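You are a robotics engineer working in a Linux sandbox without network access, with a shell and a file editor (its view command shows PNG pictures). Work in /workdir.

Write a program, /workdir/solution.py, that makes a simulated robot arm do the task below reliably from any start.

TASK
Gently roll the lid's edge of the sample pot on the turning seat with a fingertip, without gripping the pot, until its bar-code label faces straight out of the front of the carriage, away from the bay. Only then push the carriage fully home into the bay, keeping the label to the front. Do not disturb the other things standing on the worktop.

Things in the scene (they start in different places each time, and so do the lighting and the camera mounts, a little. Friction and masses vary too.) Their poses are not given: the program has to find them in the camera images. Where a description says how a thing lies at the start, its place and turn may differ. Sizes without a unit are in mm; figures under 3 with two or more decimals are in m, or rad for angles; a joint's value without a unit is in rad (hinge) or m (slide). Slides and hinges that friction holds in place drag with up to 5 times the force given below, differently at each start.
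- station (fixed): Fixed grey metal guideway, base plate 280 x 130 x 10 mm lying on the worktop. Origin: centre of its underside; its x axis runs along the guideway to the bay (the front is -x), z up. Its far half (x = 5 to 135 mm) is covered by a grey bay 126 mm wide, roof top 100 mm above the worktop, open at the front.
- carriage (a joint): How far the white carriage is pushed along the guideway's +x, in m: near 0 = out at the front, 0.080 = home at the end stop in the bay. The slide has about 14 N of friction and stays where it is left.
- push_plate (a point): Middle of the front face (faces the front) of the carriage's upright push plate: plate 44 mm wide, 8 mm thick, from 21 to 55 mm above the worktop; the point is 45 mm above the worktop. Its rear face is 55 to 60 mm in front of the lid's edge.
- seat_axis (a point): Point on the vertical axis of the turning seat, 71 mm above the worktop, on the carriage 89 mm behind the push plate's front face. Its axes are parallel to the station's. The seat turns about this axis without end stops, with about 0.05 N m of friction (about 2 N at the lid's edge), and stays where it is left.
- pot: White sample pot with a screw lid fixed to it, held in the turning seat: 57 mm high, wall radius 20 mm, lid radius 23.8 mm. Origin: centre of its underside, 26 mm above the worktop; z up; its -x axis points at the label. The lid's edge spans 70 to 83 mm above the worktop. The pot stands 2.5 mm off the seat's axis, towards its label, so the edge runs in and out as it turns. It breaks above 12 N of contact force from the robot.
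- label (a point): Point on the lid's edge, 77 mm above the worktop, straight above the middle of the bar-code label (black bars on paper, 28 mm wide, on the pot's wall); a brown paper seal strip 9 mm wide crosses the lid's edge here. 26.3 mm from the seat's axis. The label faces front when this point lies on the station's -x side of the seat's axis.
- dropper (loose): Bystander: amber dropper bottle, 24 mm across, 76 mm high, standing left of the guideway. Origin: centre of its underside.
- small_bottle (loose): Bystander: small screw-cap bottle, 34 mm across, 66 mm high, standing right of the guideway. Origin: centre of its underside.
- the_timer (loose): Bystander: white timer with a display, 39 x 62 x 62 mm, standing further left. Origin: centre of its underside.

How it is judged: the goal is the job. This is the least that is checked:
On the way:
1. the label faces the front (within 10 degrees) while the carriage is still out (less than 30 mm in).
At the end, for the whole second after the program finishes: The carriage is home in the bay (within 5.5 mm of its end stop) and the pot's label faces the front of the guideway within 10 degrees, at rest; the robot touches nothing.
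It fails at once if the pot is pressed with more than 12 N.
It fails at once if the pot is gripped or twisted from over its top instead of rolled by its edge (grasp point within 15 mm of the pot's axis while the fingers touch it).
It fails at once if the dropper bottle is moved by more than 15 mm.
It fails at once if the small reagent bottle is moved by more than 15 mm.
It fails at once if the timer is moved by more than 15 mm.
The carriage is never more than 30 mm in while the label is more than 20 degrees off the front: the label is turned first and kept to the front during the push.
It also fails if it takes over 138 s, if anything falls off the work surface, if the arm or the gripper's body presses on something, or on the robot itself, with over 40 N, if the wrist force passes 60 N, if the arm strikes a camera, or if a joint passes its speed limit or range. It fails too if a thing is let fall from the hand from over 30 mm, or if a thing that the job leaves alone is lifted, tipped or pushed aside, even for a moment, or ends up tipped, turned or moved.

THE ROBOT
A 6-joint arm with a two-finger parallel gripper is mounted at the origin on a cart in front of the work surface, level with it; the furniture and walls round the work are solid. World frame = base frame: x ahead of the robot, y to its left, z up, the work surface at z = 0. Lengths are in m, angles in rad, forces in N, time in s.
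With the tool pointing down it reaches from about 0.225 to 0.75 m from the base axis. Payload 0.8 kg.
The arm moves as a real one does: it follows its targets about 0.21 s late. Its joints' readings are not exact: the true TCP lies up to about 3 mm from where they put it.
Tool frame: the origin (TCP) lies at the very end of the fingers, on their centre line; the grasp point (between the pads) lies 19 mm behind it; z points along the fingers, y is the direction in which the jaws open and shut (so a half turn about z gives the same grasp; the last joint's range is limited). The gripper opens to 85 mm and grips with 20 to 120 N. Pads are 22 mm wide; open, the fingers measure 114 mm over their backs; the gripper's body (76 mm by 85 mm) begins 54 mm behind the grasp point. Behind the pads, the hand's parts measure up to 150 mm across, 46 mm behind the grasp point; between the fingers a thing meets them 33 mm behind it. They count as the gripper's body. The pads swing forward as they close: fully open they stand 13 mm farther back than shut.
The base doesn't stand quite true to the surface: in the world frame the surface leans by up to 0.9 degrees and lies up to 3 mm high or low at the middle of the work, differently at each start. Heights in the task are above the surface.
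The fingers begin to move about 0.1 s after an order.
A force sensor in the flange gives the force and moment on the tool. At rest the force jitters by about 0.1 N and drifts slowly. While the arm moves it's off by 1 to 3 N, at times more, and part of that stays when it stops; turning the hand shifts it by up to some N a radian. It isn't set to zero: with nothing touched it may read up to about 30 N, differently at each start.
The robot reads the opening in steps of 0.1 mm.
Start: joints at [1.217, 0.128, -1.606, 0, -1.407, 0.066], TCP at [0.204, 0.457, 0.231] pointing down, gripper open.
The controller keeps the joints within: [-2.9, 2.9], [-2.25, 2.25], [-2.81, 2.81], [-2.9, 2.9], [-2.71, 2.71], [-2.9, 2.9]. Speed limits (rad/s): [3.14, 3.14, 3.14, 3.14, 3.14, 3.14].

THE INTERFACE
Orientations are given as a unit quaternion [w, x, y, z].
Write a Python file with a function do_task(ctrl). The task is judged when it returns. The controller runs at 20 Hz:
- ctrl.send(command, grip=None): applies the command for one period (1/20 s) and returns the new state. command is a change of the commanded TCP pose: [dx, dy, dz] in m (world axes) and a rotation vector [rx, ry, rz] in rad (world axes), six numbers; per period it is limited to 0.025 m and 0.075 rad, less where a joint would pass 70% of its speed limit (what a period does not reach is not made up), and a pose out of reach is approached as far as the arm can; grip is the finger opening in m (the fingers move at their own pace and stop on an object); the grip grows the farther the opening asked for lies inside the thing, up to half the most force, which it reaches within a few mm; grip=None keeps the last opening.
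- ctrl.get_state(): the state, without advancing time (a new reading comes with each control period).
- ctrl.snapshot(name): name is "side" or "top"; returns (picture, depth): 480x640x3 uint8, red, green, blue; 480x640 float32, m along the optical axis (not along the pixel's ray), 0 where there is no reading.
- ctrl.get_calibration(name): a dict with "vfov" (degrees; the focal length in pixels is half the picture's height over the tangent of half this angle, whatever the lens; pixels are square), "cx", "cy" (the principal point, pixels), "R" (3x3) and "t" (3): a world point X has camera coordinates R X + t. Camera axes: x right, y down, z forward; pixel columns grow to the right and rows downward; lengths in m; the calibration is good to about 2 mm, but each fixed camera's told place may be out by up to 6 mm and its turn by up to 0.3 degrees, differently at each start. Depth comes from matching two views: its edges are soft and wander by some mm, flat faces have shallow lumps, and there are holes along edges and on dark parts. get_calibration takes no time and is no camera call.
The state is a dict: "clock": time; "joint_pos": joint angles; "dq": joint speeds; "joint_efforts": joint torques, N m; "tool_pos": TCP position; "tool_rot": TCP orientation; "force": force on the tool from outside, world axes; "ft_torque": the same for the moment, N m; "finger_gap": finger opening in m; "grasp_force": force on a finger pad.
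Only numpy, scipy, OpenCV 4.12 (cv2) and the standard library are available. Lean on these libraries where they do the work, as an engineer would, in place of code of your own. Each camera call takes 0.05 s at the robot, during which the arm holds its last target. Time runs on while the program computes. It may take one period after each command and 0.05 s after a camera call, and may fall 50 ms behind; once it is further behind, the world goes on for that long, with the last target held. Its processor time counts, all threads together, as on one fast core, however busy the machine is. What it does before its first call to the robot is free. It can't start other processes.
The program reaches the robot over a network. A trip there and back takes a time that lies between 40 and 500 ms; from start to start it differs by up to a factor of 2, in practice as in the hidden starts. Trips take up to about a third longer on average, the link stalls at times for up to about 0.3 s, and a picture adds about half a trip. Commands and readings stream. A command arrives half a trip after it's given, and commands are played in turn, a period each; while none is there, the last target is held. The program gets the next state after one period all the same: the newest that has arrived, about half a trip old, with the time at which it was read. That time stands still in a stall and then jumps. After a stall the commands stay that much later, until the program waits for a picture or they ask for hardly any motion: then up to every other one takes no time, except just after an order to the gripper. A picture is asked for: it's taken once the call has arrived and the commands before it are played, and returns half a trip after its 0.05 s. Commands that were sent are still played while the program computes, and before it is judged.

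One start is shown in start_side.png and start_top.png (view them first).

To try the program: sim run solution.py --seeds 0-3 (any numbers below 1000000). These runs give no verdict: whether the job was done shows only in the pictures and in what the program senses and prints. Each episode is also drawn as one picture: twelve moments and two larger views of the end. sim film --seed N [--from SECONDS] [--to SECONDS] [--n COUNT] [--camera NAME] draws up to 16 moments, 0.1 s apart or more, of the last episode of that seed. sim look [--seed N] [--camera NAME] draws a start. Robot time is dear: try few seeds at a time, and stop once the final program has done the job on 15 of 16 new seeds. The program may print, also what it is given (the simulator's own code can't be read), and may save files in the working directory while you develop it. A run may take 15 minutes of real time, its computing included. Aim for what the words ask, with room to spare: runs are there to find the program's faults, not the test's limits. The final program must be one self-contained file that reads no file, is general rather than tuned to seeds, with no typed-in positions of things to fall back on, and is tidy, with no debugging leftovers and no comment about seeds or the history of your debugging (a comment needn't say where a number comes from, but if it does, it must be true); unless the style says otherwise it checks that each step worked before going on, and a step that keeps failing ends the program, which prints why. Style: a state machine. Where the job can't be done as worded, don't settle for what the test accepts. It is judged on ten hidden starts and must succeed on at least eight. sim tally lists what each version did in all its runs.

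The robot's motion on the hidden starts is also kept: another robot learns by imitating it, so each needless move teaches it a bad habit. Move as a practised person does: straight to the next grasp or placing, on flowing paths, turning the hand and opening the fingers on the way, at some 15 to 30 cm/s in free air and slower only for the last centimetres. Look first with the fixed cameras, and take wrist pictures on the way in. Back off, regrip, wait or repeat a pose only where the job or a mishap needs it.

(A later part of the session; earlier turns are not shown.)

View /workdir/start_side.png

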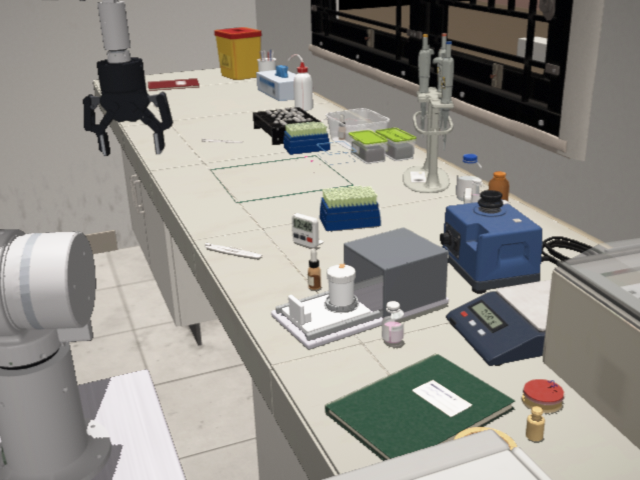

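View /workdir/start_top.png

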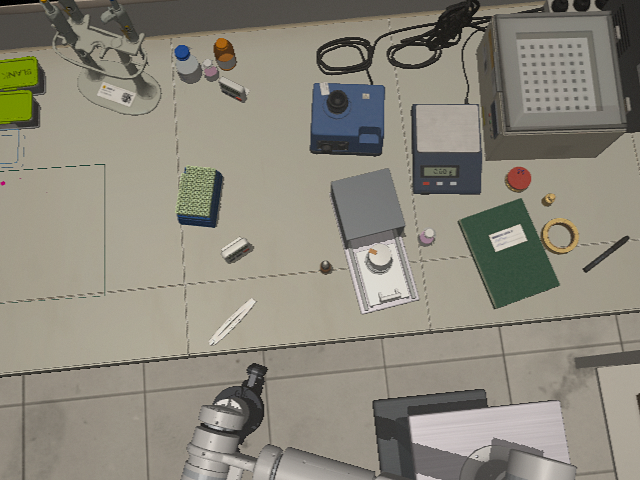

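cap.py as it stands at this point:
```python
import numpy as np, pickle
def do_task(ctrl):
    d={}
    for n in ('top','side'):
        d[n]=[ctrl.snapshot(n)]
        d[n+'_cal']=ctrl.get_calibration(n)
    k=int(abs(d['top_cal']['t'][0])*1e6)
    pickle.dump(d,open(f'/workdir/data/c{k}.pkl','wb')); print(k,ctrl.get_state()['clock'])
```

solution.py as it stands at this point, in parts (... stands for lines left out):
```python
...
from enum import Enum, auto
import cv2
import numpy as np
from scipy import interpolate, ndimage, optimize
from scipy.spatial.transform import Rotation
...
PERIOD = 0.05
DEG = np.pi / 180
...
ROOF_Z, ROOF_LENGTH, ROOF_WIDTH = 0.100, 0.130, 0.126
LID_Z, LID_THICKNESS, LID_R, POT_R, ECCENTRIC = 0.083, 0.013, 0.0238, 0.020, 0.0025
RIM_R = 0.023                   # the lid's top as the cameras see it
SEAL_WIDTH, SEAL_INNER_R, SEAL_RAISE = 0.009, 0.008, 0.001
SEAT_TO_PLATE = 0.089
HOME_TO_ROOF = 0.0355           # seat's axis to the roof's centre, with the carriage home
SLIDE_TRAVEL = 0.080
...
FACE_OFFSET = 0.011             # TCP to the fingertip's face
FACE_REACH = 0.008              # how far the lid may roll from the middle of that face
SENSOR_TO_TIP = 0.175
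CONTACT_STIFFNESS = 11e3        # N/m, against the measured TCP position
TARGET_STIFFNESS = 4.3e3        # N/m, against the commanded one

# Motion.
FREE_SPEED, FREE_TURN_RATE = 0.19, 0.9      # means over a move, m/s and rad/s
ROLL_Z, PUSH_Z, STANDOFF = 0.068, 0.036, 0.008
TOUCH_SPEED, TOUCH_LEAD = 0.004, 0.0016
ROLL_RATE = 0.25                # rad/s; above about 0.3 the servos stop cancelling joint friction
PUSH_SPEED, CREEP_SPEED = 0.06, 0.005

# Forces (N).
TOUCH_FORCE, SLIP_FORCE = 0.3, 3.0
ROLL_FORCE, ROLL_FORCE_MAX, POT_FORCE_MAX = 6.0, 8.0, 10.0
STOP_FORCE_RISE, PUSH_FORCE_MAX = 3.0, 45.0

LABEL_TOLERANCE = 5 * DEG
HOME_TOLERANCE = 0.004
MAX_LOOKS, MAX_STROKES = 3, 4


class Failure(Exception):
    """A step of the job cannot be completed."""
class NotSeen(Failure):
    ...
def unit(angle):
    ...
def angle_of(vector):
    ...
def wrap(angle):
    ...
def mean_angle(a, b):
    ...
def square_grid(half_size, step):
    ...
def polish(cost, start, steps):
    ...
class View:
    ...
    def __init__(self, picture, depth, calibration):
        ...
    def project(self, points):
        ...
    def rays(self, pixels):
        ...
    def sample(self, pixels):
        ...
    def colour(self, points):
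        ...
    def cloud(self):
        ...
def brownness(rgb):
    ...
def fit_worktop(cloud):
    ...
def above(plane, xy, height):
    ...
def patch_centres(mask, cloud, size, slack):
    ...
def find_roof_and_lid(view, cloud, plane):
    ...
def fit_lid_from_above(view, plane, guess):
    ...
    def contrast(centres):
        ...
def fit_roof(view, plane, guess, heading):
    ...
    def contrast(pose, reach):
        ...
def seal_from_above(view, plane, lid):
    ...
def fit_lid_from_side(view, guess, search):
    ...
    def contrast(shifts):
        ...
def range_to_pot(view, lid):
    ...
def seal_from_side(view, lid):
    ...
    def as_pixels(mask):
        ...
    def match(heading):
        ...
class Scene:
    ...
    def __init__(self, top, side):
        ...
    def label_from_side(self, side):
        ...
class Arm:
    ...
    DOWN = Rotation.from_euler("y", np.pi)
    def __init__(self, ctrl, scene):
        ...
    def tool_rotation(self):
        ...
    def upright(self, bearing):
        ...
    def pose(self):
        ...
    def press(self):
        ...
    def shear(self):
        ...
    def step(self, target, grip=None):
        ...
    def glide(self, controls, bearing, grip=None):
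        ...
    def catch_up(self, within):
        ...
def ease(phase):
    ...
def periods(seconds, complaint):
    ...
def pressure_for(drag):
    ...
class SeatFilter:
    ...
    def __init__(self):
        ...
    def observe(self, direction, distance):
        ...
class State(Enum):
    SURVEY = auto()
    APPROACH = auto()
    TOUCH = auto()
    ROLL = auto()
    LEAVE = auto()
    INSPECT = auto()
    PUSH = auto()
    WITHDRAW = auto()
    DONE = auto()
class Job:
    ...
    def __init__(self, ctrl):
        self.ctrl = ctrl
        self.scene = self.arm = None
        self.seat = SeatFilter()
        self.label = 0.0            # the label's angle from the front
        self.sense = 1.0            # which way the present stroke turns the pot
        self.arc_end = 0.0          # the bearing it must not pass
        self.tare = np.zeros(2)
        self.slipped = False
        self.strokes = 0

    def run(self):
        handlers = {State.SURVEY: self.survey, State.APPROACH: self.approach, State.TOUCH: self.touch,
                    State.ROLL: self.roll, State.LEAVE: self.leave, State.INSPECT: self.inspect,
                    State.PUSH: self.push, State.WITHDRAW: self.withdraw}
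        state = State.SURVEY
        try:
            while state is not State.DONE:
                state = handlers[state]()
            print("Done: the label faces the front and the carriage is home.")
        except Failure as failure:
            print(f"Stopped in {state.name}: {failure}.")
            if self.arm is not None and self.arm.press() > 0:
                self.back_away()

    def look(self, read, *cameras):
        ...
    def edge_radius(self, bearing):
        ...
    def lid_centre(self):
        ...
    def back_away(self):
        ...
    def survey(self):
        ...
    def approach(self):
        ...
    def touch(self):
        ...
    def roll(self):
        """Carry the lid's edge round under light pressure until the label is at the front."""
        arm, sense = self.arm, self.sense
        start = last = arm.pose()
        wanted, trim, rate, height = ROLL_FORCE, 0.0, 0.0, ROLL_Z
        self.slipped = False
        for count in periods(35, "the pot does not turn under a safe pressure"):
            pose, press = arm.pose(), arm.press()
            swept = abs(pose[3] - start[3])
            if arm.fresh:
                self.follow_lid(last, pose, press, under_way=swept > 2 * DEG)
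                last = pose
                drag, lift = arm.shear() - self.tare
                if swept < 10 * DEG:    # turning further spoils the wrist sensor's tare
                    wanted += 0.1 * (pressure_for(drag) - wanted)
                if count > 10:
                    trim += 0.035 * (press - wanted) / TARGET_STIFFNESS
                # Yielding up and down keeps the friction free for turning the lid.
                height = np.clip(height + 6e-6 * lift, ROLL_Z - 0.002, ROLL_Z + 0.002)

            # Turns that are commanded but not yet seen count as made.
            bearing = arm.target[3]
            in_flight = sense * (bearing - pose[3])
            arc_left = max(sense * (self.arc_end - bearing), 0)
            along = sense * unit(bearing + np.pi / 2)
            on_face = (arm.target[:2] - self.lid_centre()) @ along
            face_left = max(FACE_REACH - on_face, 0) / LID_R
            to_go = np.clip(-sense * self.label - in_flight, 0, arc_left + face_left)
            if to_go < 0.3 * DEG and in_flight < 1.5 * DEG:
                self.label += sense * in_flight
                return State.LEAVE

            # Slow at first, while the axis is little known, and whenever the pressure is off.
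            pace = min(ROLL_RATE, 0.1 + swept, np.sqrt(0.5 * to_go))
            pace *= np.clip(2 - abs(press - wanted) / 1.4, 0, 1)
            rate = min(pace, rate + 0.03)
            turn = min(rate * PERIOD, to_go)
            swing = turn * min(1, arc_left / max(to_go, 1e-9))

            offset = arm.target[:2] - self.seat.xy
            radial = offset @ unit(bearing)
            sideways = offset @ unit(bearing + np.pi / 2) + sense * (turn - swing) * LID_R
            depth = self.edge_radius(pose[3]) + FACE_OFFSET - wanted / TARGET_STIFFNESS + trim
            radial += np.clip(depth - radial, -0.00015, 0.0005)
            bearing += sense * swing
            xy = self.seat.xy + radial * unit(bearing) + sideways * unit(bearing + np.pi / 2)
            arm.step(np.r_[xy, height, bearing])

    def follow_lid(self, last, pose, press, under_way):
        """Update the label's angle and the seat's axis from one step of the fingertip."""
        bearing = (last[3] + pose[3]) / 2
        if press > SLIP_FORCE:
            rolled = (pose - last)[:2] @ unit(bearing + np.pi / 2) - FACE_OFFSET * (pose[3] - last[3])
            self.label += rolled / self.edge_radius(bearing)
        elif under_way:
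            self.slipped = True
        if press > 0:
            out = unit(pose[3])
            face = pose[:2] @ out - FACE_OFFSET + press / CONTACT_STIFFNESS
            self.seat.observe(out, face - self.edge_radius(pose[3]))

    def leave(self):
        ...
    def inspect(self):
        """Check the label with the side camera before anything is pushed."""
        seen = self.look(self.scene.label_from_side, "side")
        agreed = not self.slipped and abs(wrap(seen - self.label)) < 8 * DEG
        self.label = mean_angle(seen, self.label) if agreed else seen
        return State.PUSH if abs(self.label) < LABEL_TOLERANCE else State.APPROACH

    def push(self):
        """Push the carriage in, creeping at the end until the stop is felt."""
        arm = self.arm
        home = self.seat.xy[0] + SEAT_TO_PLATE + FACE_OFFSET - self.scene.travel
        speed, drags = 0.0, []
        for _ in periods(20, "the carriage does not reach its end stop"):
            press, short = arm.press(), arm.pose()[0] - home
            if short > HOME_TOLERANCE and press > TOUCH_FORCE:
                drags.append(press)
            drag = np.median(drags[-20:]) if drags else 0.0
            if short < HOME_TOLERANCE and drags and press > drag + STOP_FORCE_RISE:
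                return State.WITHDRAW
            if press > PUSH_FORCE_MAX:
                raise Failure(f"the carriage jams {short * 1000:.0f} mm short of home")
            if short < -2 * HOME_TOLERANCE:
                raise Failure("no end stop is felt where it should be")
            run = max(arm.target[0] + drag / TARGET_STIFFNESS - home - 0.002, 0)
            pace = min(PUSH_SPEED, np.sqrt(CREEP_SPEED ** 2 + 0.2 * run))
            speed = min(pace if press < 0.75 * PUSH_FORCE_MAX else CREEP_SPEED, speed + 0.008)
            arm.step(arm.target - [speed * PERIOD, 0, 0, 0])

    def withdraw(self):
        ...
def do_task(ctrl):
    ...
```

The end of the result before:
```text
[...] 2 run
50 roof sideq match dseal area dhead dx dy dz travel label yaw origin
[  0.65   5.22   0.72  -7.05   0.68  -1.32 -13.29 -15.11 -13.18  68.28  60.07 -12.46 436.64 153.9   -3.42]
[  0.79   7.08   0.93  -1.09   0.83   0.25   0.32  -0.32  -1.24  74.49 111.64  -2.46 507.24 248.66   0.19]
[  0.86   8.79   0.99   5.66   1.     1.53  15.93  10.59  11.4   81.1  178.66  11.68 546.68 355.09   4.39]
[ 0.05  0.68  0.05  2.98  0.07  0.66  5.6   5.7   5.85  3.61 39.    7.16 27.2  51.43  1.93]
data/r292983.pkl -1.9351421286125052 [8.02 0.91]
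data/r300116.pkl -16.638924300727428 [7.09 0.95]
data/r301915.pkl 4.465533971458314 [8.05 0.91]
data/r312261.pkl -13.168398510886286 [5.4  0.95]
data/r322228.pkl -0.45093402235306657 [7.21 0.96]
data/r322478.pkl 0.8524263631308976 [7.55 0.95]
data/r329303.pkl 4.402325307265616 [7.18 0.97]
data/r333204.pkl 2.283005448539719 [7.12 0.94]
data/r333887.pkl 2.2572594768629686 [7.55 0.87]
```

```bash
cd /workdir; cat > p9.py <<'E'
from solution import *
import pickle,glob
for f in sorted(glob.glob('data/r*.pkl')):
    L=pickle.load(open(f,'rb'))['L']
    for k in (1,2):
        R=[x for x in L if x['k']==k and x['tag']=='roll']
        if not R: continue
        V=[R[-1]]+[x for x in L if x['k']==k and x['tag']=='leave']; lab=R[-1]['label']; sg=-np.sign(R[0]['label']); o=[]
        for a,b in zip(V,V[1:]):
            if b['press']<=0: break
            br=b['pose'][3]; lab+=((b['pose']-a['pose'])[:2]@unit(br+np.pi/2)-.011*(br-a['pose'][3]))/(LID_R+.0025*np.cos(br)); o.append(f"{sg*lab/DEG:.1f}({b['press']:.0f})")
        # start of the stroke: odometry counted before the drag built up
        i=next(i for i,x in enumerate(R) if abs(x['pose'][3]-R[0]['pose'][3])>.005)
        print(f[6:12],k,' '.join(o[::2]),o[-1],'| start',' '.join(f"{sg*(x['label']-R[0]['label'])/DEG:.1f}({x['sh'][0]:.1f})" for x in R[i:i+16:3]))
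E
python3 p9.py
```

```text
292983 1 -0.8(5) -0.1(5) 0.4(5) 0.7(5) 0.9(5) 1.0(3) 1.4(1) | start -0.1(1.1) -0.2(1.0) -0.1(-0.9) 0.1(-1.9) 0.3(-2.8) 0.5(-3.4)
300116 1 -1.5(5) -1.0(5) -0.6(5) -0.3(4) 0.7(0) 0.7(0) | start -0.1(0.2) -0.1(0.5) 0.1(-1.7) 0.3(-2.4) 1.2(-2.5) 2.3(-2.7)
300116 2 -1.3(6) -0.8(6) -0.4(6) -0.3(5) 0.8(0) 0.8(0) | start -0.1(-0.9) -0.0(-1.1) 0.0(0.5) 0.2(2.2) 0.7(2.1) 1.8(2.1)
301915 1 -1.0(5) -0.4(5) -0.2(5) -0.1(5) 0.1(4) 0.8(2) 1.7(1) | start 0.0(0.4) 0.1(0.8) 0.2(1.8) 0.4(2.8) 0.5(3.3) 1.4(3.5)
312261 1 -1.2(5) -0.6(5) -0.3(5) -0.2(5) -0.1(5) 0.2(3) 0.8(0) | start -0.0(-0.0) 0.1(0.8) 0.3(2.0) 0.6(2.1) 1.4(2.2) 2.3(2.2)
312261 2 -1.4(6) -0.8(6) -0.4(6) -0.2(6) -0.1(6) 0.2(4) 0.7(0) | start -0.1(-0.9) -0.1(-1.0) 0.0(1.1) 0.2(2.1) 0.7(2.0) 1.7(2.0)
322228 1 -1.4(5) -0.9(5) -0.5(5) -0.4(5) -0.3(4) -0.0(2) | start -0.1(-1.2) -0.2(-1.2) 0.1(0.9) 0.2(2.0) 0.8(2.0) 1.9(2.0)
322478 1 -1.6(5) -1.2(5) -0.9(5) -0.6(5) -0.3(3) 0.4(0) | start -0.1(1.4) -0.2(1.1) 0.0(-0.7) 0.2(-1.9) 0.3(-2.8) 1.2(-2.8)
329303 1 -1.4(5) -0.9(5) -0.6(5) -0.4(5) -0.2(2) -0.2(2) | start 0.0(0.0) 0.1(1.1) 0.2(2.1) 0.6(2.5) 1.5(2.5) 2.4(2.5)
333204 1 -1.3(6) -0.8(6) -0.5(6) -0.4(6) -0.3(6) 0.4(3) 1.5(1) | start 0.0(0.3) 0.2(1.0) 0.3(2.0) 0.4(3.0) 0.6(3.6) 1.5(3.6)
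333887 1 -1.0(5) -0.5(5) -0.1(5) 0.1(5) 0.2(5) 0.4(3) 1.5(1) 1.5(1) | start -0.0(0.0) 0.1(0.8) 0.2(1.6) 0.3(2.4) 0.7(2.7) 1.6(2.8)
```

```bash
cd /workdir; python3 - <<'E'
s=open('solution.py').read()
def rep(a,b):
    global s
    assert s.count(a)==1,a
    s=s.replace(a,b)
rep("0.068, 0.036, 0.008","0.068, 0.036, 0.009")
rep("PUSH_SPEED, CREEP_SPEED","RUN_ON = 2 * DEG                # the label ends about this much further on than the count says\nPUSH_SPEED, CREEP_SPEED")
rep("-sense * self.label - in_flight, 0","-sense * self.label - in_flight - RUN_ON, 0")
rep("self.label += sense * in_flight","self.label += sense * (in_flight + RUN_ON)")
rep("STOP_FORCE_RISE, PUSH_FORCE_MAX = 3.0, 45.0\n","STOP_FORCE_RISE, PUSH_FORCE_MAX = 3.0, 45.0\nTRIM_GAIN, YIELD_GAIN = 8e-6, 6e-6          # m per N and period\n")
rep("""                if count > 10:
                    trim += 0.035 * (press - wanted) / TARGET_STIFFNESS
""","""                if count > 10:          # the first press has had time to arrive
                    trim = np.clip(trim + TRIM_GAIN * (press - wanted), -0.005, 0.005)
""")
rep("6e-6 * lift","YIELD_GAIN * lift")
rep("""            offset = arm.target[:2] - self.seat.xy
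""","""            # Swing about the seat's axis, roll the rest along the face, and press in.
            offset = arm.target[:2] - self.seat.xy
""")
rep("        self.strokes = 0\n","        self.strokes = 0\n        self.peak_press = 0.0\n")
rep("""        bearing = (last[3] + pose[3]) / 2
""","""        self.peak_press = max(self.peak_press, press)
        bearing = (last[3] + pose[3]) / 2
""")
rep("""            print("Done: the label faces the front and the carriage is home.")
""","""            print(f"Done in {self.strokes} stroke(s), with at most {self.peak_press:.1f} N on the pot.")
""")
rep("""        self.label = mean_angle(seen, self.label) if agreed else seen
""","""        self.label = mean_angle(seen, self.label) if agreed else seen
        print(f"The side camera sees the label {seen / DEG:+.1f} degrees from the front.")
""")
rep("""STOP_FORCE_RISE:
""","""STOP_FORCE_RISE:
                print(f"End stop felt {short * 1000:+.1f} mm from where it was expected.")
""")
open('solution.py','w').write(s)
E
sed -n '/^class Job/,$p' solution.py; sim run solution.py --seeds 100-103 | grep -v printed
```

```text
class Job:
    """One method for each state; each returns the next state."""

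    def __init__(self, ctrl):
        self.ctrl = ctrl
        self.scene = self.arm = None
        self.seat = SeatFilter()
        self.label = 0.0            # the label's angle from the front
        self.sense = 1.0            # which way the present stroke turns the pot
        self.arc_end = 0.0          # the bearing it must not pass
        self.tare = np.zeros(2)
        self.slipped = False
        self.strokes = 0
        self.peak_press = 0.0

    def run(self):
        handlers = {State.SURVEY: self.survey, State.APPROACH: self.approach, State.TOUCH: self.touch,
                    State.ROLL: self.roll, State.LEAVE: self.leave, State.INSPECT: self.inspect,
                    State.PUSH: self.push, State.WITHDRAW: self.withdraw}
        state = State.SURVEY
        try:
            while state is not State.DONE:
                state = handlers[state]()
            print(f"Done in {self.strokes} stroke(s), with at most {self.peak_press:.1f} N on the pot.")
        except Failure as failure:
            print(f"Stopped in {state.name}: {failure}.")
            if self.arm is not None and self.arm.press() > 0:
                self.back_away()

    def look(self, read, *cameras):
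        """Read new pictures, trying again if they do not show what is wanted."""
        for looks_left in reversed(range(MAX_LOOKS)):
            try:
                return read(*(View(*self.ctrl.snapshot(c), self.ctrl.get_calibration(c)) for c in cameras))
            except NotSeen:
                if not looks_left:
                    raise

    def edge_radius(self, bearing):
        """How far the lid reaches from the seat's axis in the direction of a bearing."""
        return LID_R + ECCENTRIC * np.cos(self.label - bearing)

    def lid_centre(self):
        return self.seat.xy + ECCENTRIC * unit(self.label)

    def back_away(self):
        here, out = self.arm.target[:3], np.r_[unit(self.arm.target[3]), 0]
        self.arm.glide([here + 0.025 * out, here + 0.03 * out + [0, 0, 0.07]], self.arm.target[3])

    def survey(self):
        self.scene = self.look(Scene, "top", "side")
        self.label = self.scene.label
        self.arm = Arm(self.ctrl, self.scene)
        return State.APPROACH

    def approach(self):
        """Plan a stroke and bring the shut fingers to just outside the lid's edge, where it begins."""
        if self.strokes == MAX_STROKES:
            raise Failure(f"the label is still {self.label / DEG:.0f} degrees off after {self.strokes} strokes")
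        self.strokes += 1
        self.sense = -np.sign(self.label)

        # The stroke keeps to the lid's front half, clear of the bay, and to the half that faces the
        # robot: beyond that the base joint reverses, and its friction lifts the finger off the lid.
        robot = angle_of(self.scene.axes.inv().apply(-self.scene.origin))
        arc = np.clip(robot + np.array([-93, 93]) * DEG, -90 * DEG, 90 * DEG)
        bearing = np.clip(self.label, *arc)
        self.arc_end = arc[1] if self.sense > 0 else arc[0]

        # What the arc cannot give is made up by letting the lid roll along the fingertip's face.
        shortfall = abs(self.label) - abs(self.arc_end - bearing)
        head_start = np.clip(shortfall * LID_R / 2, 0, FACE_REACH / 2)
        out, along = unit(bearing), self.sense * unit(bearing + np.pi / 2)
        goal = np.r_[self.lid_centre() + (LID_R + FACE_OFFSET + STANDOFF) * out - head_start * along, ROLL_Z]
        outside = goal + np.r_[0.012 * out, 0]
        controls = [outside + [0, 0, 0.15], outside + [0, 0, 0.06], outside, goal]
        if self.arm.target[2] < ROOF_Z:
            controls = [self.arm.target[:3] + [0.01, 0, 0.08], outside + [0, 0, 0.04], outside, goal]
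        self.arm.glide(controls, bearing, grip=0.0)
        self.arm.catch_up(0.003)
        if self.arm.state["finger_gap"] > 0.002:
            raise Failure("the fingers did not shut")
        return State.TOUCH

    def touch(self):
        """Close in on the lid. The target never leads the arm by enough to harm the pot."""
        arm, out = self.arm, unit(self.arm.target[3])
        start, untouched = arm.target[:2], [arm.shear()]
        for _ in periods(20, "the fingertip does not advance"):
            if arm.press() > TOUCH_FORCE:
                self.tare = np.median(untouched[-15:], axis=0)
                return State.ROLL
            if (start - arm.target[:2]) @ out > STANDOFF + 0.014:
                raise Failure("the fingertip does not meet the lid")
            untouched.append(arm.shear())
            lead = (arm.pose() - arm.target)[:2] @ out
            arm.step(arm.target - np.r_[out, 0, 0] * np.clip(TOUCH_LEAD - lead, 0, TOUCH_SPEED * PERIOD))

    def roll(self):
        """Carry the lid's edge round under light pressure until the label is at the front."""
        arm, sense = self.arm, self.sense
        start = last = arm.pose()
        wanted, trim, rate, height = ROLL_FORCE, 0.0, 0.0, ROLL_Z
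        self.slipped = False
        for count in periods(35, "the pot does not turn under a safe pressure"):
            pose, press = arm.pose(), arm.press()
            swept = abs(pose[3] - start[3])
            if arm.fresh:
                self.follow_lid(last, pose, press, under_way=swept > 2 * DEG)
                last = pose
                drag, lift = arm.shear() - self.tare
                if swept < 10 * DEG:    # turning further spoils the wrist sensor's tare
                    wanted += 0.1 * (pressure_for(drag) - wanted)
                if count > 10:          # the first press has had time to arrive
                    trim = np.clip(trim + TRIM_GAIN * (press - wanted), -0.005, 0.005)
                # Yielding up and down keeps the friction free for turning the lid.
                height = np.clip(height + YIELD_GAIN * lift, ROLL_Z - 0.002, ROLL_Z + 0.002)

            # Turns that are commanded but not yet seen count as made.
            bearing = arm.target[3]
            in_flight = sense * (bearing - pose[3])
            arc_left = max(sense * (self.arc_end - bearing), 0)
            along = sense * unit(bearing + np.pi / 2)
            on_face = (arm.target[:2] - self.lid_centre()) @ along
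            face_left = max(FACE_REACH - on_face, 0) / LID_R
            to_go = np.clip(-sense * self.label - in_flight - RUN_ON, 0, arc_left + face_left)
            if to_go < 0.3 * DEG and in_flight < 1.5 * DEG:
                self.label += sense * (in_flight + RUN_ON)
                return State.LEAVE

            # Slow at first, while the axis is little known, and whenever the pressure is off.
            pace = min(ROLL_RATE, 0.1 + swept, np.sqrt(0.5 * to_go))
            pace *= np.clip(2 - abs(press - wanted) / 1.4, 0, 1)
            rate = min(pace, rate + 0.03)
            turn = min(rate * PERIOD, to_go)
            swing = turn * min(1, arc_left / max(to_go, 1e-9))

            # Swing about the seat's axis, roll the rest along the face, and press in.
            offset = arm.target[:2] - self.seat.xy
            radial = offset @ unit(bearing)
            sideways = offset @ unit(bearing + np.pi / 2) + sense * (turn - swing) * LID_R
            depth = self.edge_radius(pose[3]) + FACE_OFFSET - wanted / TARGET_STIFFNESS + trim
            radial += np.clip(depth - radial, -0.00015, 0.0005)
            bearing += sense * swing
            xy = self.seat.xy + radial * unit(bearing) + sideways * unit(bearing + np.pi / 2)
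            arm.step(np.r_[xy, height, bearing])

    def follow_lid(self, last, pose, press, under_way):
        """Update the label's angle and the seat's axis from one step of the fingertip."""
        self.peak_press = max(self.peak_press, press)
        bearing = (last[3] + pose[3]) / 2
        if press > SLIP_FORCE:
            rolled = (pose - last)[:2] @ unit(bearing + np.pi / 2) - FACE_OFFSET * (pose[3] - last[3])
            self.label += rolled / self.edge_radius(bearing)
        elif under_way:
            self.slipped = True
        if press > 0:
            out = unit(pose[3])
            face = pose[:2] @ out - FACE_OFFSET + press / CONTACT_STIFFNESS
            self.seat.observe(out, face - self.edge_radius(pose[3]))

    def leave(self):
        """Lift off the lid and swing over the push plate, to stand before it."""
        here, out = self.arm.target[:3], np.r_[unit(self.arm.target[3]), 0]
        goal = np.r_[self.seat.xy + [SEAT_TO_PLATE + FACE_OFFSET + STANDOFF, 0], PUSH_Z]
        self.arm.glide([here + 0.03 * out, here + 0.02 * out + [0.04, 0, 0.05],
                        goal + [0.025, 0, 0.07], goal + [0.015, 0, 0.01], goal], 0.0)
        return State.INSPECT

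    def inspect(self):
        """Check the label with the side camera before anything is pushed."""
        seen = self.look(self.scene.label_from_side, "side")
        agreed = not self.slipped and abs(wrap(seen - self.label)) < 8 * DEG
        self.label = mean_angle(seen, self.label) if agreed else seen
        print(f"The side camera sees the label {seen / DEG:+.1f} degrees from the front.")
        return State.PUSH if abs(self.label) < LABEL_TOLERANCE else State.APPROACH

    def push(self):
        """Push the carriage in, creeping at the end until the stop is felt."""
        arm = self.arm
        home = self.seat.xy[0] + SEAT_TO_PLATE + FACE_OFFSET - self.scene.travel
        speed, drags = 0.0, []
        for _ in periods(20, "the carriage does not reach its end stop"):
            press, short = arm.press(), arm.pose()[0] - home
            if short > HOME_TOLERANCE and press > TOUCH_FORCE:
                drags.append(press)
            drag = np.median(drags[-20:]) if drags else 0.0
            if short < HOME_TOLERANCE and drags and press > drag + STOP_FORCE_RISE:
                print(f"End stop felt {short * 1000:+.1f} mm from where it was expected.")
                return State.WITHDRAW
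            if press > PUSH_FORCE_MAX:
                raise Failure(f"the carriage jams {short * 1000:.0f} mm short of home")
            if short < -2 * HOME_TOLERANCE:
                raise Failure("no end stop is felt where it should be")
            run = max(arm.target[0] + drag / TARGET_STIFFNESS - home - 0.002, 0)
            pace = min(PUSH_SPEED, np.sqrt(CREEP_SPEED ** 2 + 0.2 * run))
            speed = min(pace if press < 0.75 * PUSH_FORCE_MAX else CREEP_SPEED, speed + 0.008)
            arm.step(arm.target - [speed * PERIOD, 0, 0, 0])

    def withdraw(self):
        self.back_away()
        self.arm.catch_up(0.005)
        if self.arm.press() > 0:
            raise Failure("the fingers still touch something")
        return State.DONE


def do_task(ctrl):
    Job(ctrl).run()
seed 100: ran (29.77 s, 0.08 s of it while the program computed)
  peaks (forces smoothed over 0.04 s; joint_speed as a share of its limit): {'wrist_N': 31.4, 'joint_speed': 0.49}
    The side camera sees the label +0.5 degrees from the front.
    End stop felt +0.0 mm from where it was expected.
    Done in 1 stroke(s), with at most 7.2 N on the pot.
seed 101: ran (23.93 s, 0.07 s of it while the program computed)
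  peaks (forces smoothed over 0.04 s; joint_speed as a share of its limit): {'wrist_N': 33.29, 'joint_speed': 0.28}
    The side camera sees the label -0.1 degrees from the front.
    End stop felt +0.5 mm from where it was expected.
    Done in 1 stroke(s), with at most 7.5 N on the pot.
seed 102: ran (20.61 s, 0.07 s of it while the program computed)
  peaks (forces smoothed over 0.04 s; joint_speed as a share of its limit): {'wrist_N': 33.48, 'joint_speed': 0.3}
    The side camera sees the label -0.2 degrees from the front.
    End stop felt +0.5 mm from where it was expected.
    Done in 1 stroke(s), with at most 7.7 N on the pot.
seed 103: ran (20.32 s, 0.09 s of it while the program computed)
  peaks (forces smoothed over 0.04 s; joint_speed as a share of its limit): {'wrist_N': 33.81, 'joint_speed': 0.29}
    The side camera sees the label -1.3 degrees from the front.
    End stop felt +0.7 mm from where it was expected.
    Done in 1 stroke(s), with at most 6.6 N on the pot.
seed 100 drawn, picture: /workdir/pics/film_67_100.png
seed 101 drawn, picture: /workdir/pics/film_67_101.png
seed 102 drawn, picture: /workdir/pics/film_67_102.png
seed 103 drawn, picture: /workdir/pics/film_67_103.png
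4 run
```

View /workdir/pics/film_67_100.png

```bash
cd /workdir; sim run solution.py --seeds 104-109 | grep -v -e printed -e drawn
```

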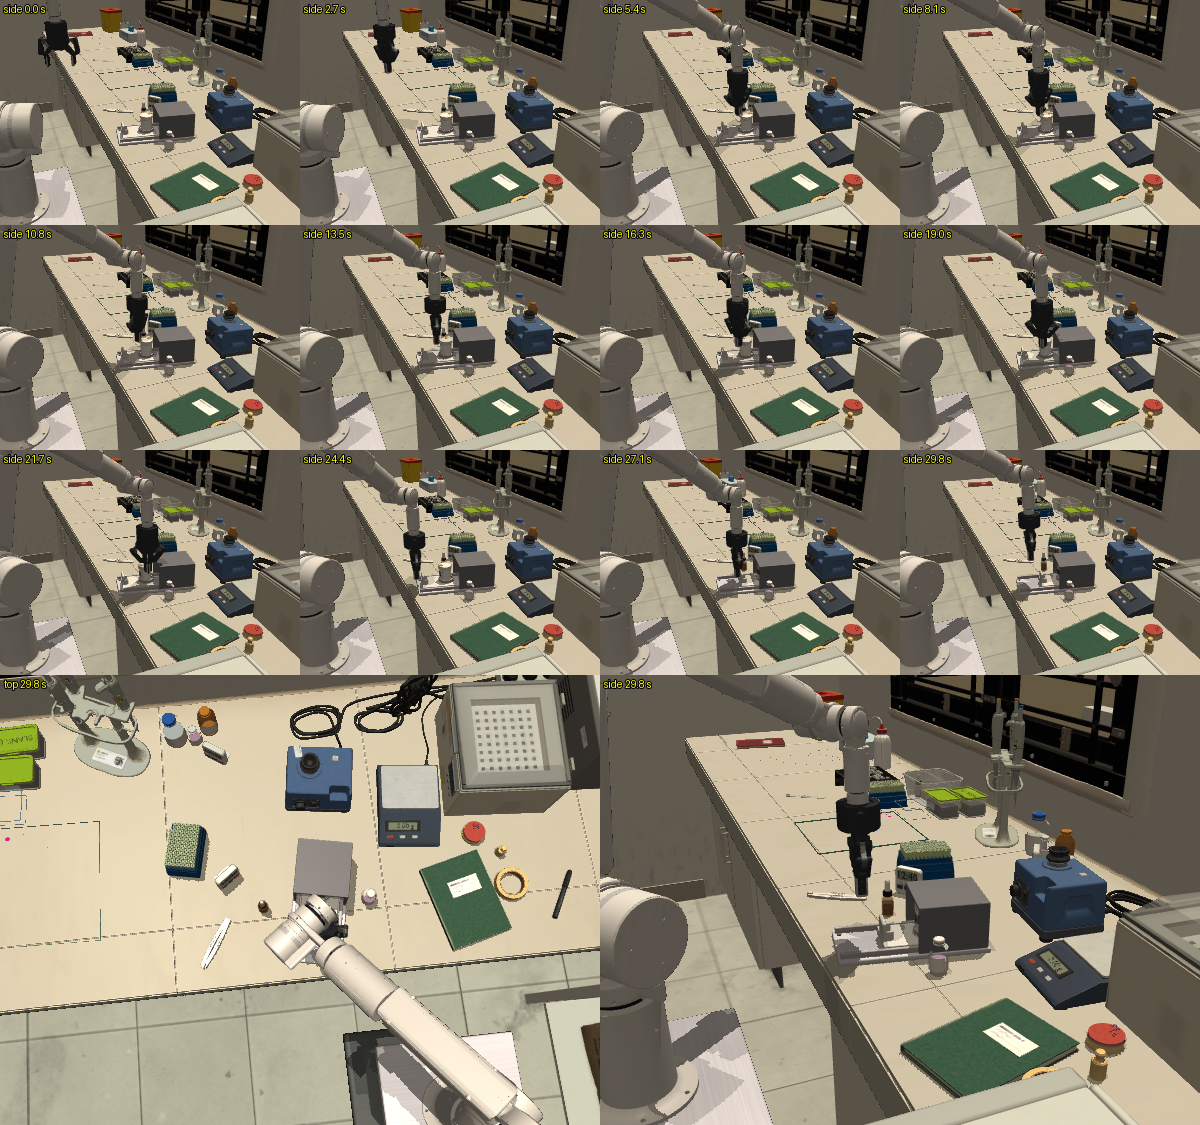

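```text
seed 104: ran (30.02 s, 0.09 s of it while the program computed)
  peaks (forces smoothed over 0.04 s; joint_speed as a share of its limit): {'wrist_N': 32.98, 'joint_speed': 0.49}
    The side camera sees the label -0.3 degrees from the front.
    End stop felt -0.6 mm from where it was expected.
    Done in 1 stroke(s), with at most 7.5 N on the pot.
seed 105: ran (23.07 s, 0.07 s of it while the program computed)
  peaks (forces smoothed over 0.04 s; joint_speed as a share of its limit): {'wrist_N': 28.74, 'joint_speed': 0.26}
    The side camera sees the label -0.1 degrees from the front.
    End stop felt +0.9 mm from where it was expected.
    Done in 1 stroke(s), with at most 6.3 N on the pot.
seed 106: ran (25.65 s, 0.09 s of it while the program computed)
  peaks (forces smoothed over 0.04 s; joint_speed as a share of its limit): {'wrist_N': 32.17, 'joint_speed': 0.25}
    The side camera sees the label +3.1 degrees from the front.
    End stop felt -1.4 mm from where it was expected.
    Done in 1 stroke(s), with at most 6.5 N on the pot.
seed 107: ran (22.76 s, 0.1 s of it while the program computed)
  peaks (forces smoothed over 0.04 s; joint_speed as a share of its limit): {'wrist_N': 32.03, 'joint_speed': 0.23}
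    The side camera sees the label -3.6 degrees from the front.
    End stop felt +0.9 mm from where it was expected.
    Done in 1 stroke(s), with at most 6.8 N on the pot.
seed 108: ran (21.47 s, 0.08 s of it while the program computed)
  peaks (forces smoothed over 0.04 s; joint_speed as a share of its limit): {'wrist_N': 30.41, 'joint_speed': 0.21}
    The side camera sees the label -2.2 degrees from the front.
    End stop felt +1.0 mm from where it was expected.
    Done in 1 stroke(s), with at most 6.8 N on the pot.
seed 109: ran (24.02 s, 0.09 s of it while the program computed)
  peaks (forces smoothed over 0.04 s; joint_speed as a share of its limit): {'wrist_N': 30.97, 'joint_speed': 0.25}
    The side camera sees the label -1.0 degrees from the front.
    End stop felt +1.4 mm from where it was expected.
    Done in 1 stroke(s), with at most 6.6 N on the pot.
6 run
```

```bash
cd /workdir; sim run solution.py --seeds 110-115 | grep -v -e printed -e drawn; python3 - <<'E'
import cv2,glob,numpy as np
o=[]
for s in range(100,116):
    im=cv2.imread(glob.glob(f'pics/film_*_{s}.png')[0]); a=cv2.resize(im[70:175,95:225],(260,210),interpolation=cv2.INTER_CUBIC); b=im[815:1025,790:1050]
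    t=np.hstack([a,b]); cv2.putText(t,str(s),(3,15),0,.55,(0,255,255),2); o.append(t)
cv2.imwrite('v.png',np.vstack([np.hstack(o[i:i+4]) for i in range(0,16,4)]))
E
sim tally | tail -20
```

View /workdir/v.png

```text
seed 110: ran (23.47 s, 0.07 s of it while the program computed)
  peaks (forces smoothed over 0.04 s; joint_speed as a share of its limit): {'wrist_N': 33.8, 'joint_speed': 0.28}
    The side camera sees the label +1.8 degrees from the front.
    End stop felt +0.6 mm from where it was expected.
    Done in 1 stroke(s), with at most 5.8 N on the pot.
seed 111: ran (22.65 s, 0.07 s of it while the program computed)
  peaks (forces smoothed over 0.04 s; joint_speed as a share of its limit): {'wrist_N': 30.43, 'joint_speed': 0.26}
    The side camera sees the label +3.4 degrees from the front.
    End stop felt -2.1 mm from where it was expected.
    Done in 1 stroke(s), with at most 6.5 N on the pot.
seed 112: ran (33.05 s)
  peaks (forces smoothed over 0.04 s; joint_speed as a share of its limit): {'wrist_N': 30.16, 'joint_speed': 0.48}
    The side camera sees the label -1.1 degrees from the front.
    End stop felt -0.4 mm from where it was expected.
    Done in 1 stroke(s), with at most 7.8 N on the pot.
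seed 113: ran (20.62 s, 0.1 s of it while the program computed)
  peaks (forces smoothed over 0.04 s; joint_speed as a share of its limit): {'wrist_N': 32.08, 'joint_speed': 0.26}
    The side camera sees the label +0.8 degrees from the front.
    End stop felt +1.9 mm from where it was expected.
    Done in 1 stroke(s), with at most 5.9 N on the pot.
seed 114: ran (29.86 s, 0.1 s of it while the program computed)
  peaks (forces smoothed over 0.04 s; joint_speed as a share of its limit): {'wrist_N': 34.03, 'joint_speed': 0.48}
    The side camera sees the label +1.0 degrees from the front.
    End stop felt +1.1 mm from where it was expected.
    Done in 1 stroke(s), with at most 7.4 N on the pot.
seed 115: ran (25.11 s, 0.06 s of it while the program computed)
  peaks (forces smoothed over 0.04 s; joint_speed as a share of its limit): {'wrist_N': 32.71, 'joint_speed': 0.28}
    The side camera sees the label -0.9 degrees from the front.
    End stop felt +0.6 mm from where it was expected.
    Done in 1 stroke(s), with at most 6.5 N on the pot.
6 run
version 1, cap.py: 4 runs, on seeds 0-3; peak wrist force 0 N, highest fall 0 mm, largest shift of a thing to be left alone 0 mm
version 2, x.py: 1 runs, on seeds 0; peak wrist force 16 N, highest fall 0 mm, largest shift of a thing to be left alone 0 mm
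version 3, x.py: 2 runs, on seeds 0-1; peak wrist force 60 N, highest fall 0 mm, largest shift of a thing to be left alone 0 mm
version 4, cap.py: 46 runs, on seeds 4-49; peak wrist force 0 N, highest fall 0 mm, largest shift of a thing to be left alone 0 mm
version 5, x.py: 1 runs, on seeds 2; peak wrist force 0 N, highest fall 0 mm, largest shift of a thing to be left alone 0 mm
version 6, x.py: 3 runs, on seeds 0-2; peak wrist force 31 N, highest fall 0 mm, largest shift of a thing to be left alone 0 mm
version 7, x.py: 4 runs, on seeds 5,9,14,18; peak wrist force 33 N, highest fall 0 mm, largest shift of a thing to be left alone 0 mm
version 8, x.py: 2 runs, on seeds 11-12; peak wrist force 33 N, highest fall 0 mm, largest shift of a thing to be left alone 0 mm
version 9, solution.py as it stands: 16 runs, on seeds 100-115; peak wrist force 34 N, highest fall 0 mm, largest shift of a thing to be left alone 0 mm
```

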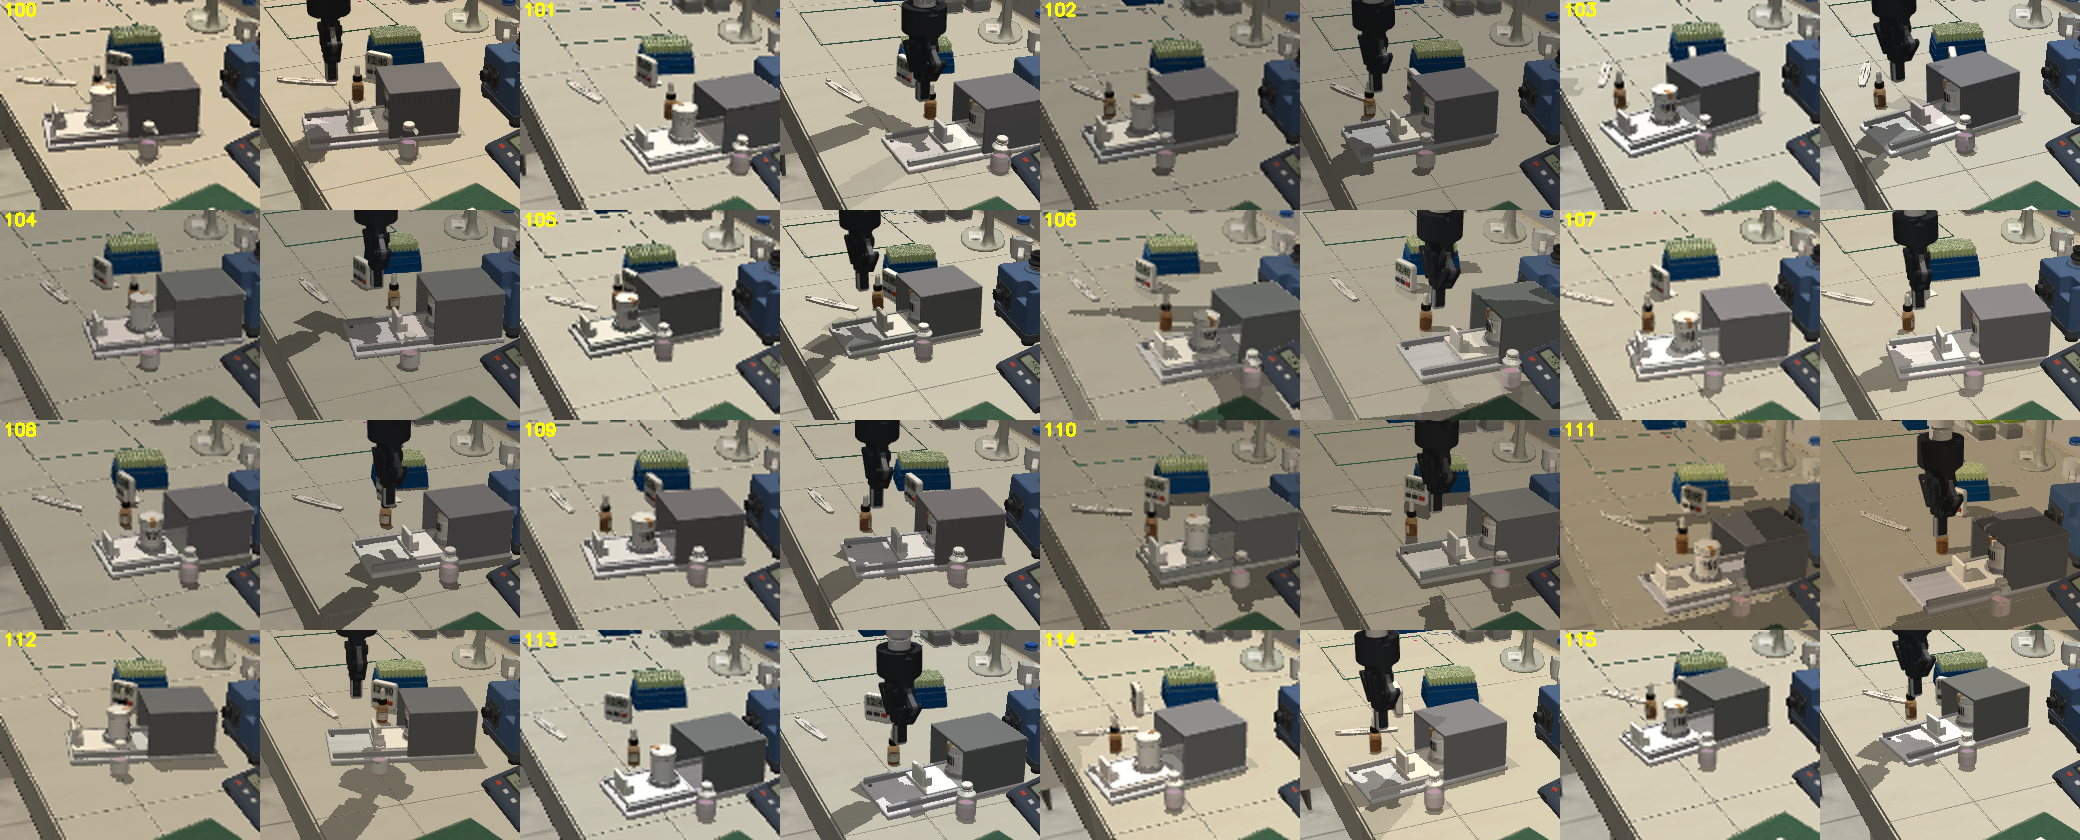

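```bash
cd /workdir; mkdir old; mv data/c*.pkl old/; sim run cap.py --seeds 106 >/dev/null; sim run cap.py --seeds 111 >/dev/null; python3 t6.py | head -5; python3 - <<'E'
from solution import *
import pickle,glob
o=[]
for f in glob.glob('data/c*.pkl'):
    d=pickle.load(open(f,'rb')); v=View(*d['top'][0],d['top_cal']); c=v.cloud(); pl=fit_worktop(c); r0,l=find_roof_and_lid(v,c,pl); r,h=fit_roof(v,pl,r0,angle_of(r0-l)); print((r-r0)*1e3)
    g=square_grid(.15,.0005); im=v.colour(above(pl,r+g@np.array([unit(h),unit(h+np.pi/2)]),.1))[...,::-1]; im=np.clip(im*1.6,0,255).astype(np.uint8).copy(); cv2.rectangle(im,(170,174),(430,426),(0,0,255)); o.append(im)
cv2.imwrite('v.png',np.hstack(o))
E
```

View /workdir/v.png

```text
2 roof sideq match dseal area dhead dx dy dz travel label yaw origin
[  0.44   6.28   0.97  -2.22   0.76  -0.78   0.79  -0.12  -1.74  67.07  85.26  -1.14 504.65 152.8   -3.05]
[  0.53   6.32   0.97  -1.2    0.77  -0.15   1.54   1.64   3.46  67.93  88.65   1.25 528.72 157.93   0.08]
[  0.63   6.35   0.97  -0.17   0.77   0.48   2.3    3.41   8.66  68.78  92.05   3.63 552.78 163.06   3.2 ]
[ 0.1   0.04  0.    1.03  0.    0.63  0.75  1.76  5.2   0.86  3.4   2.38 24.07  5.13  3.13]
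[-0.74553643  0.96469477]
[-1.43346098 -1.75233657]
```

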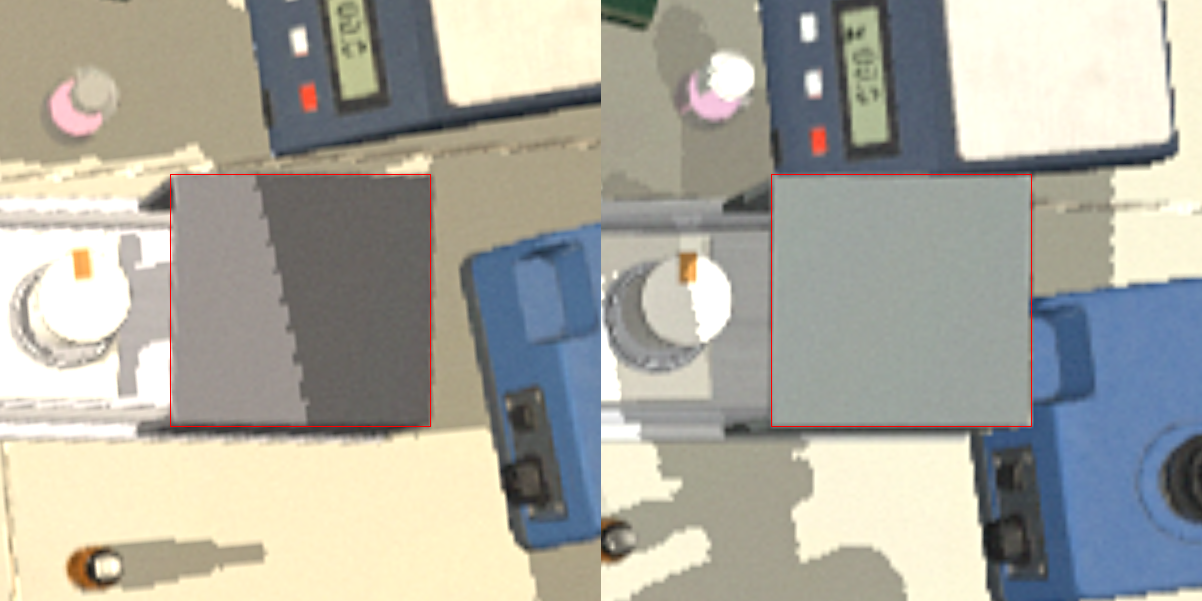

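```bash
cd /workdir; mkdir -p scratch; for f in *.py; do [ $f = solution.py ] || mv $f scratch/; done; mv data old v*.png p.png scratch/; rm -rf __pycache__; ls; sim tally | grep solution.py
```

```text
pics
scratch
solution.py
start_side.png
start_top.png
version 9, solution.py as it stands: 16 runs, on seeds 100-115; peak wrist force 34 N, highest fall 0 mm, largest shift of a thing to be left alone 0 mm
```

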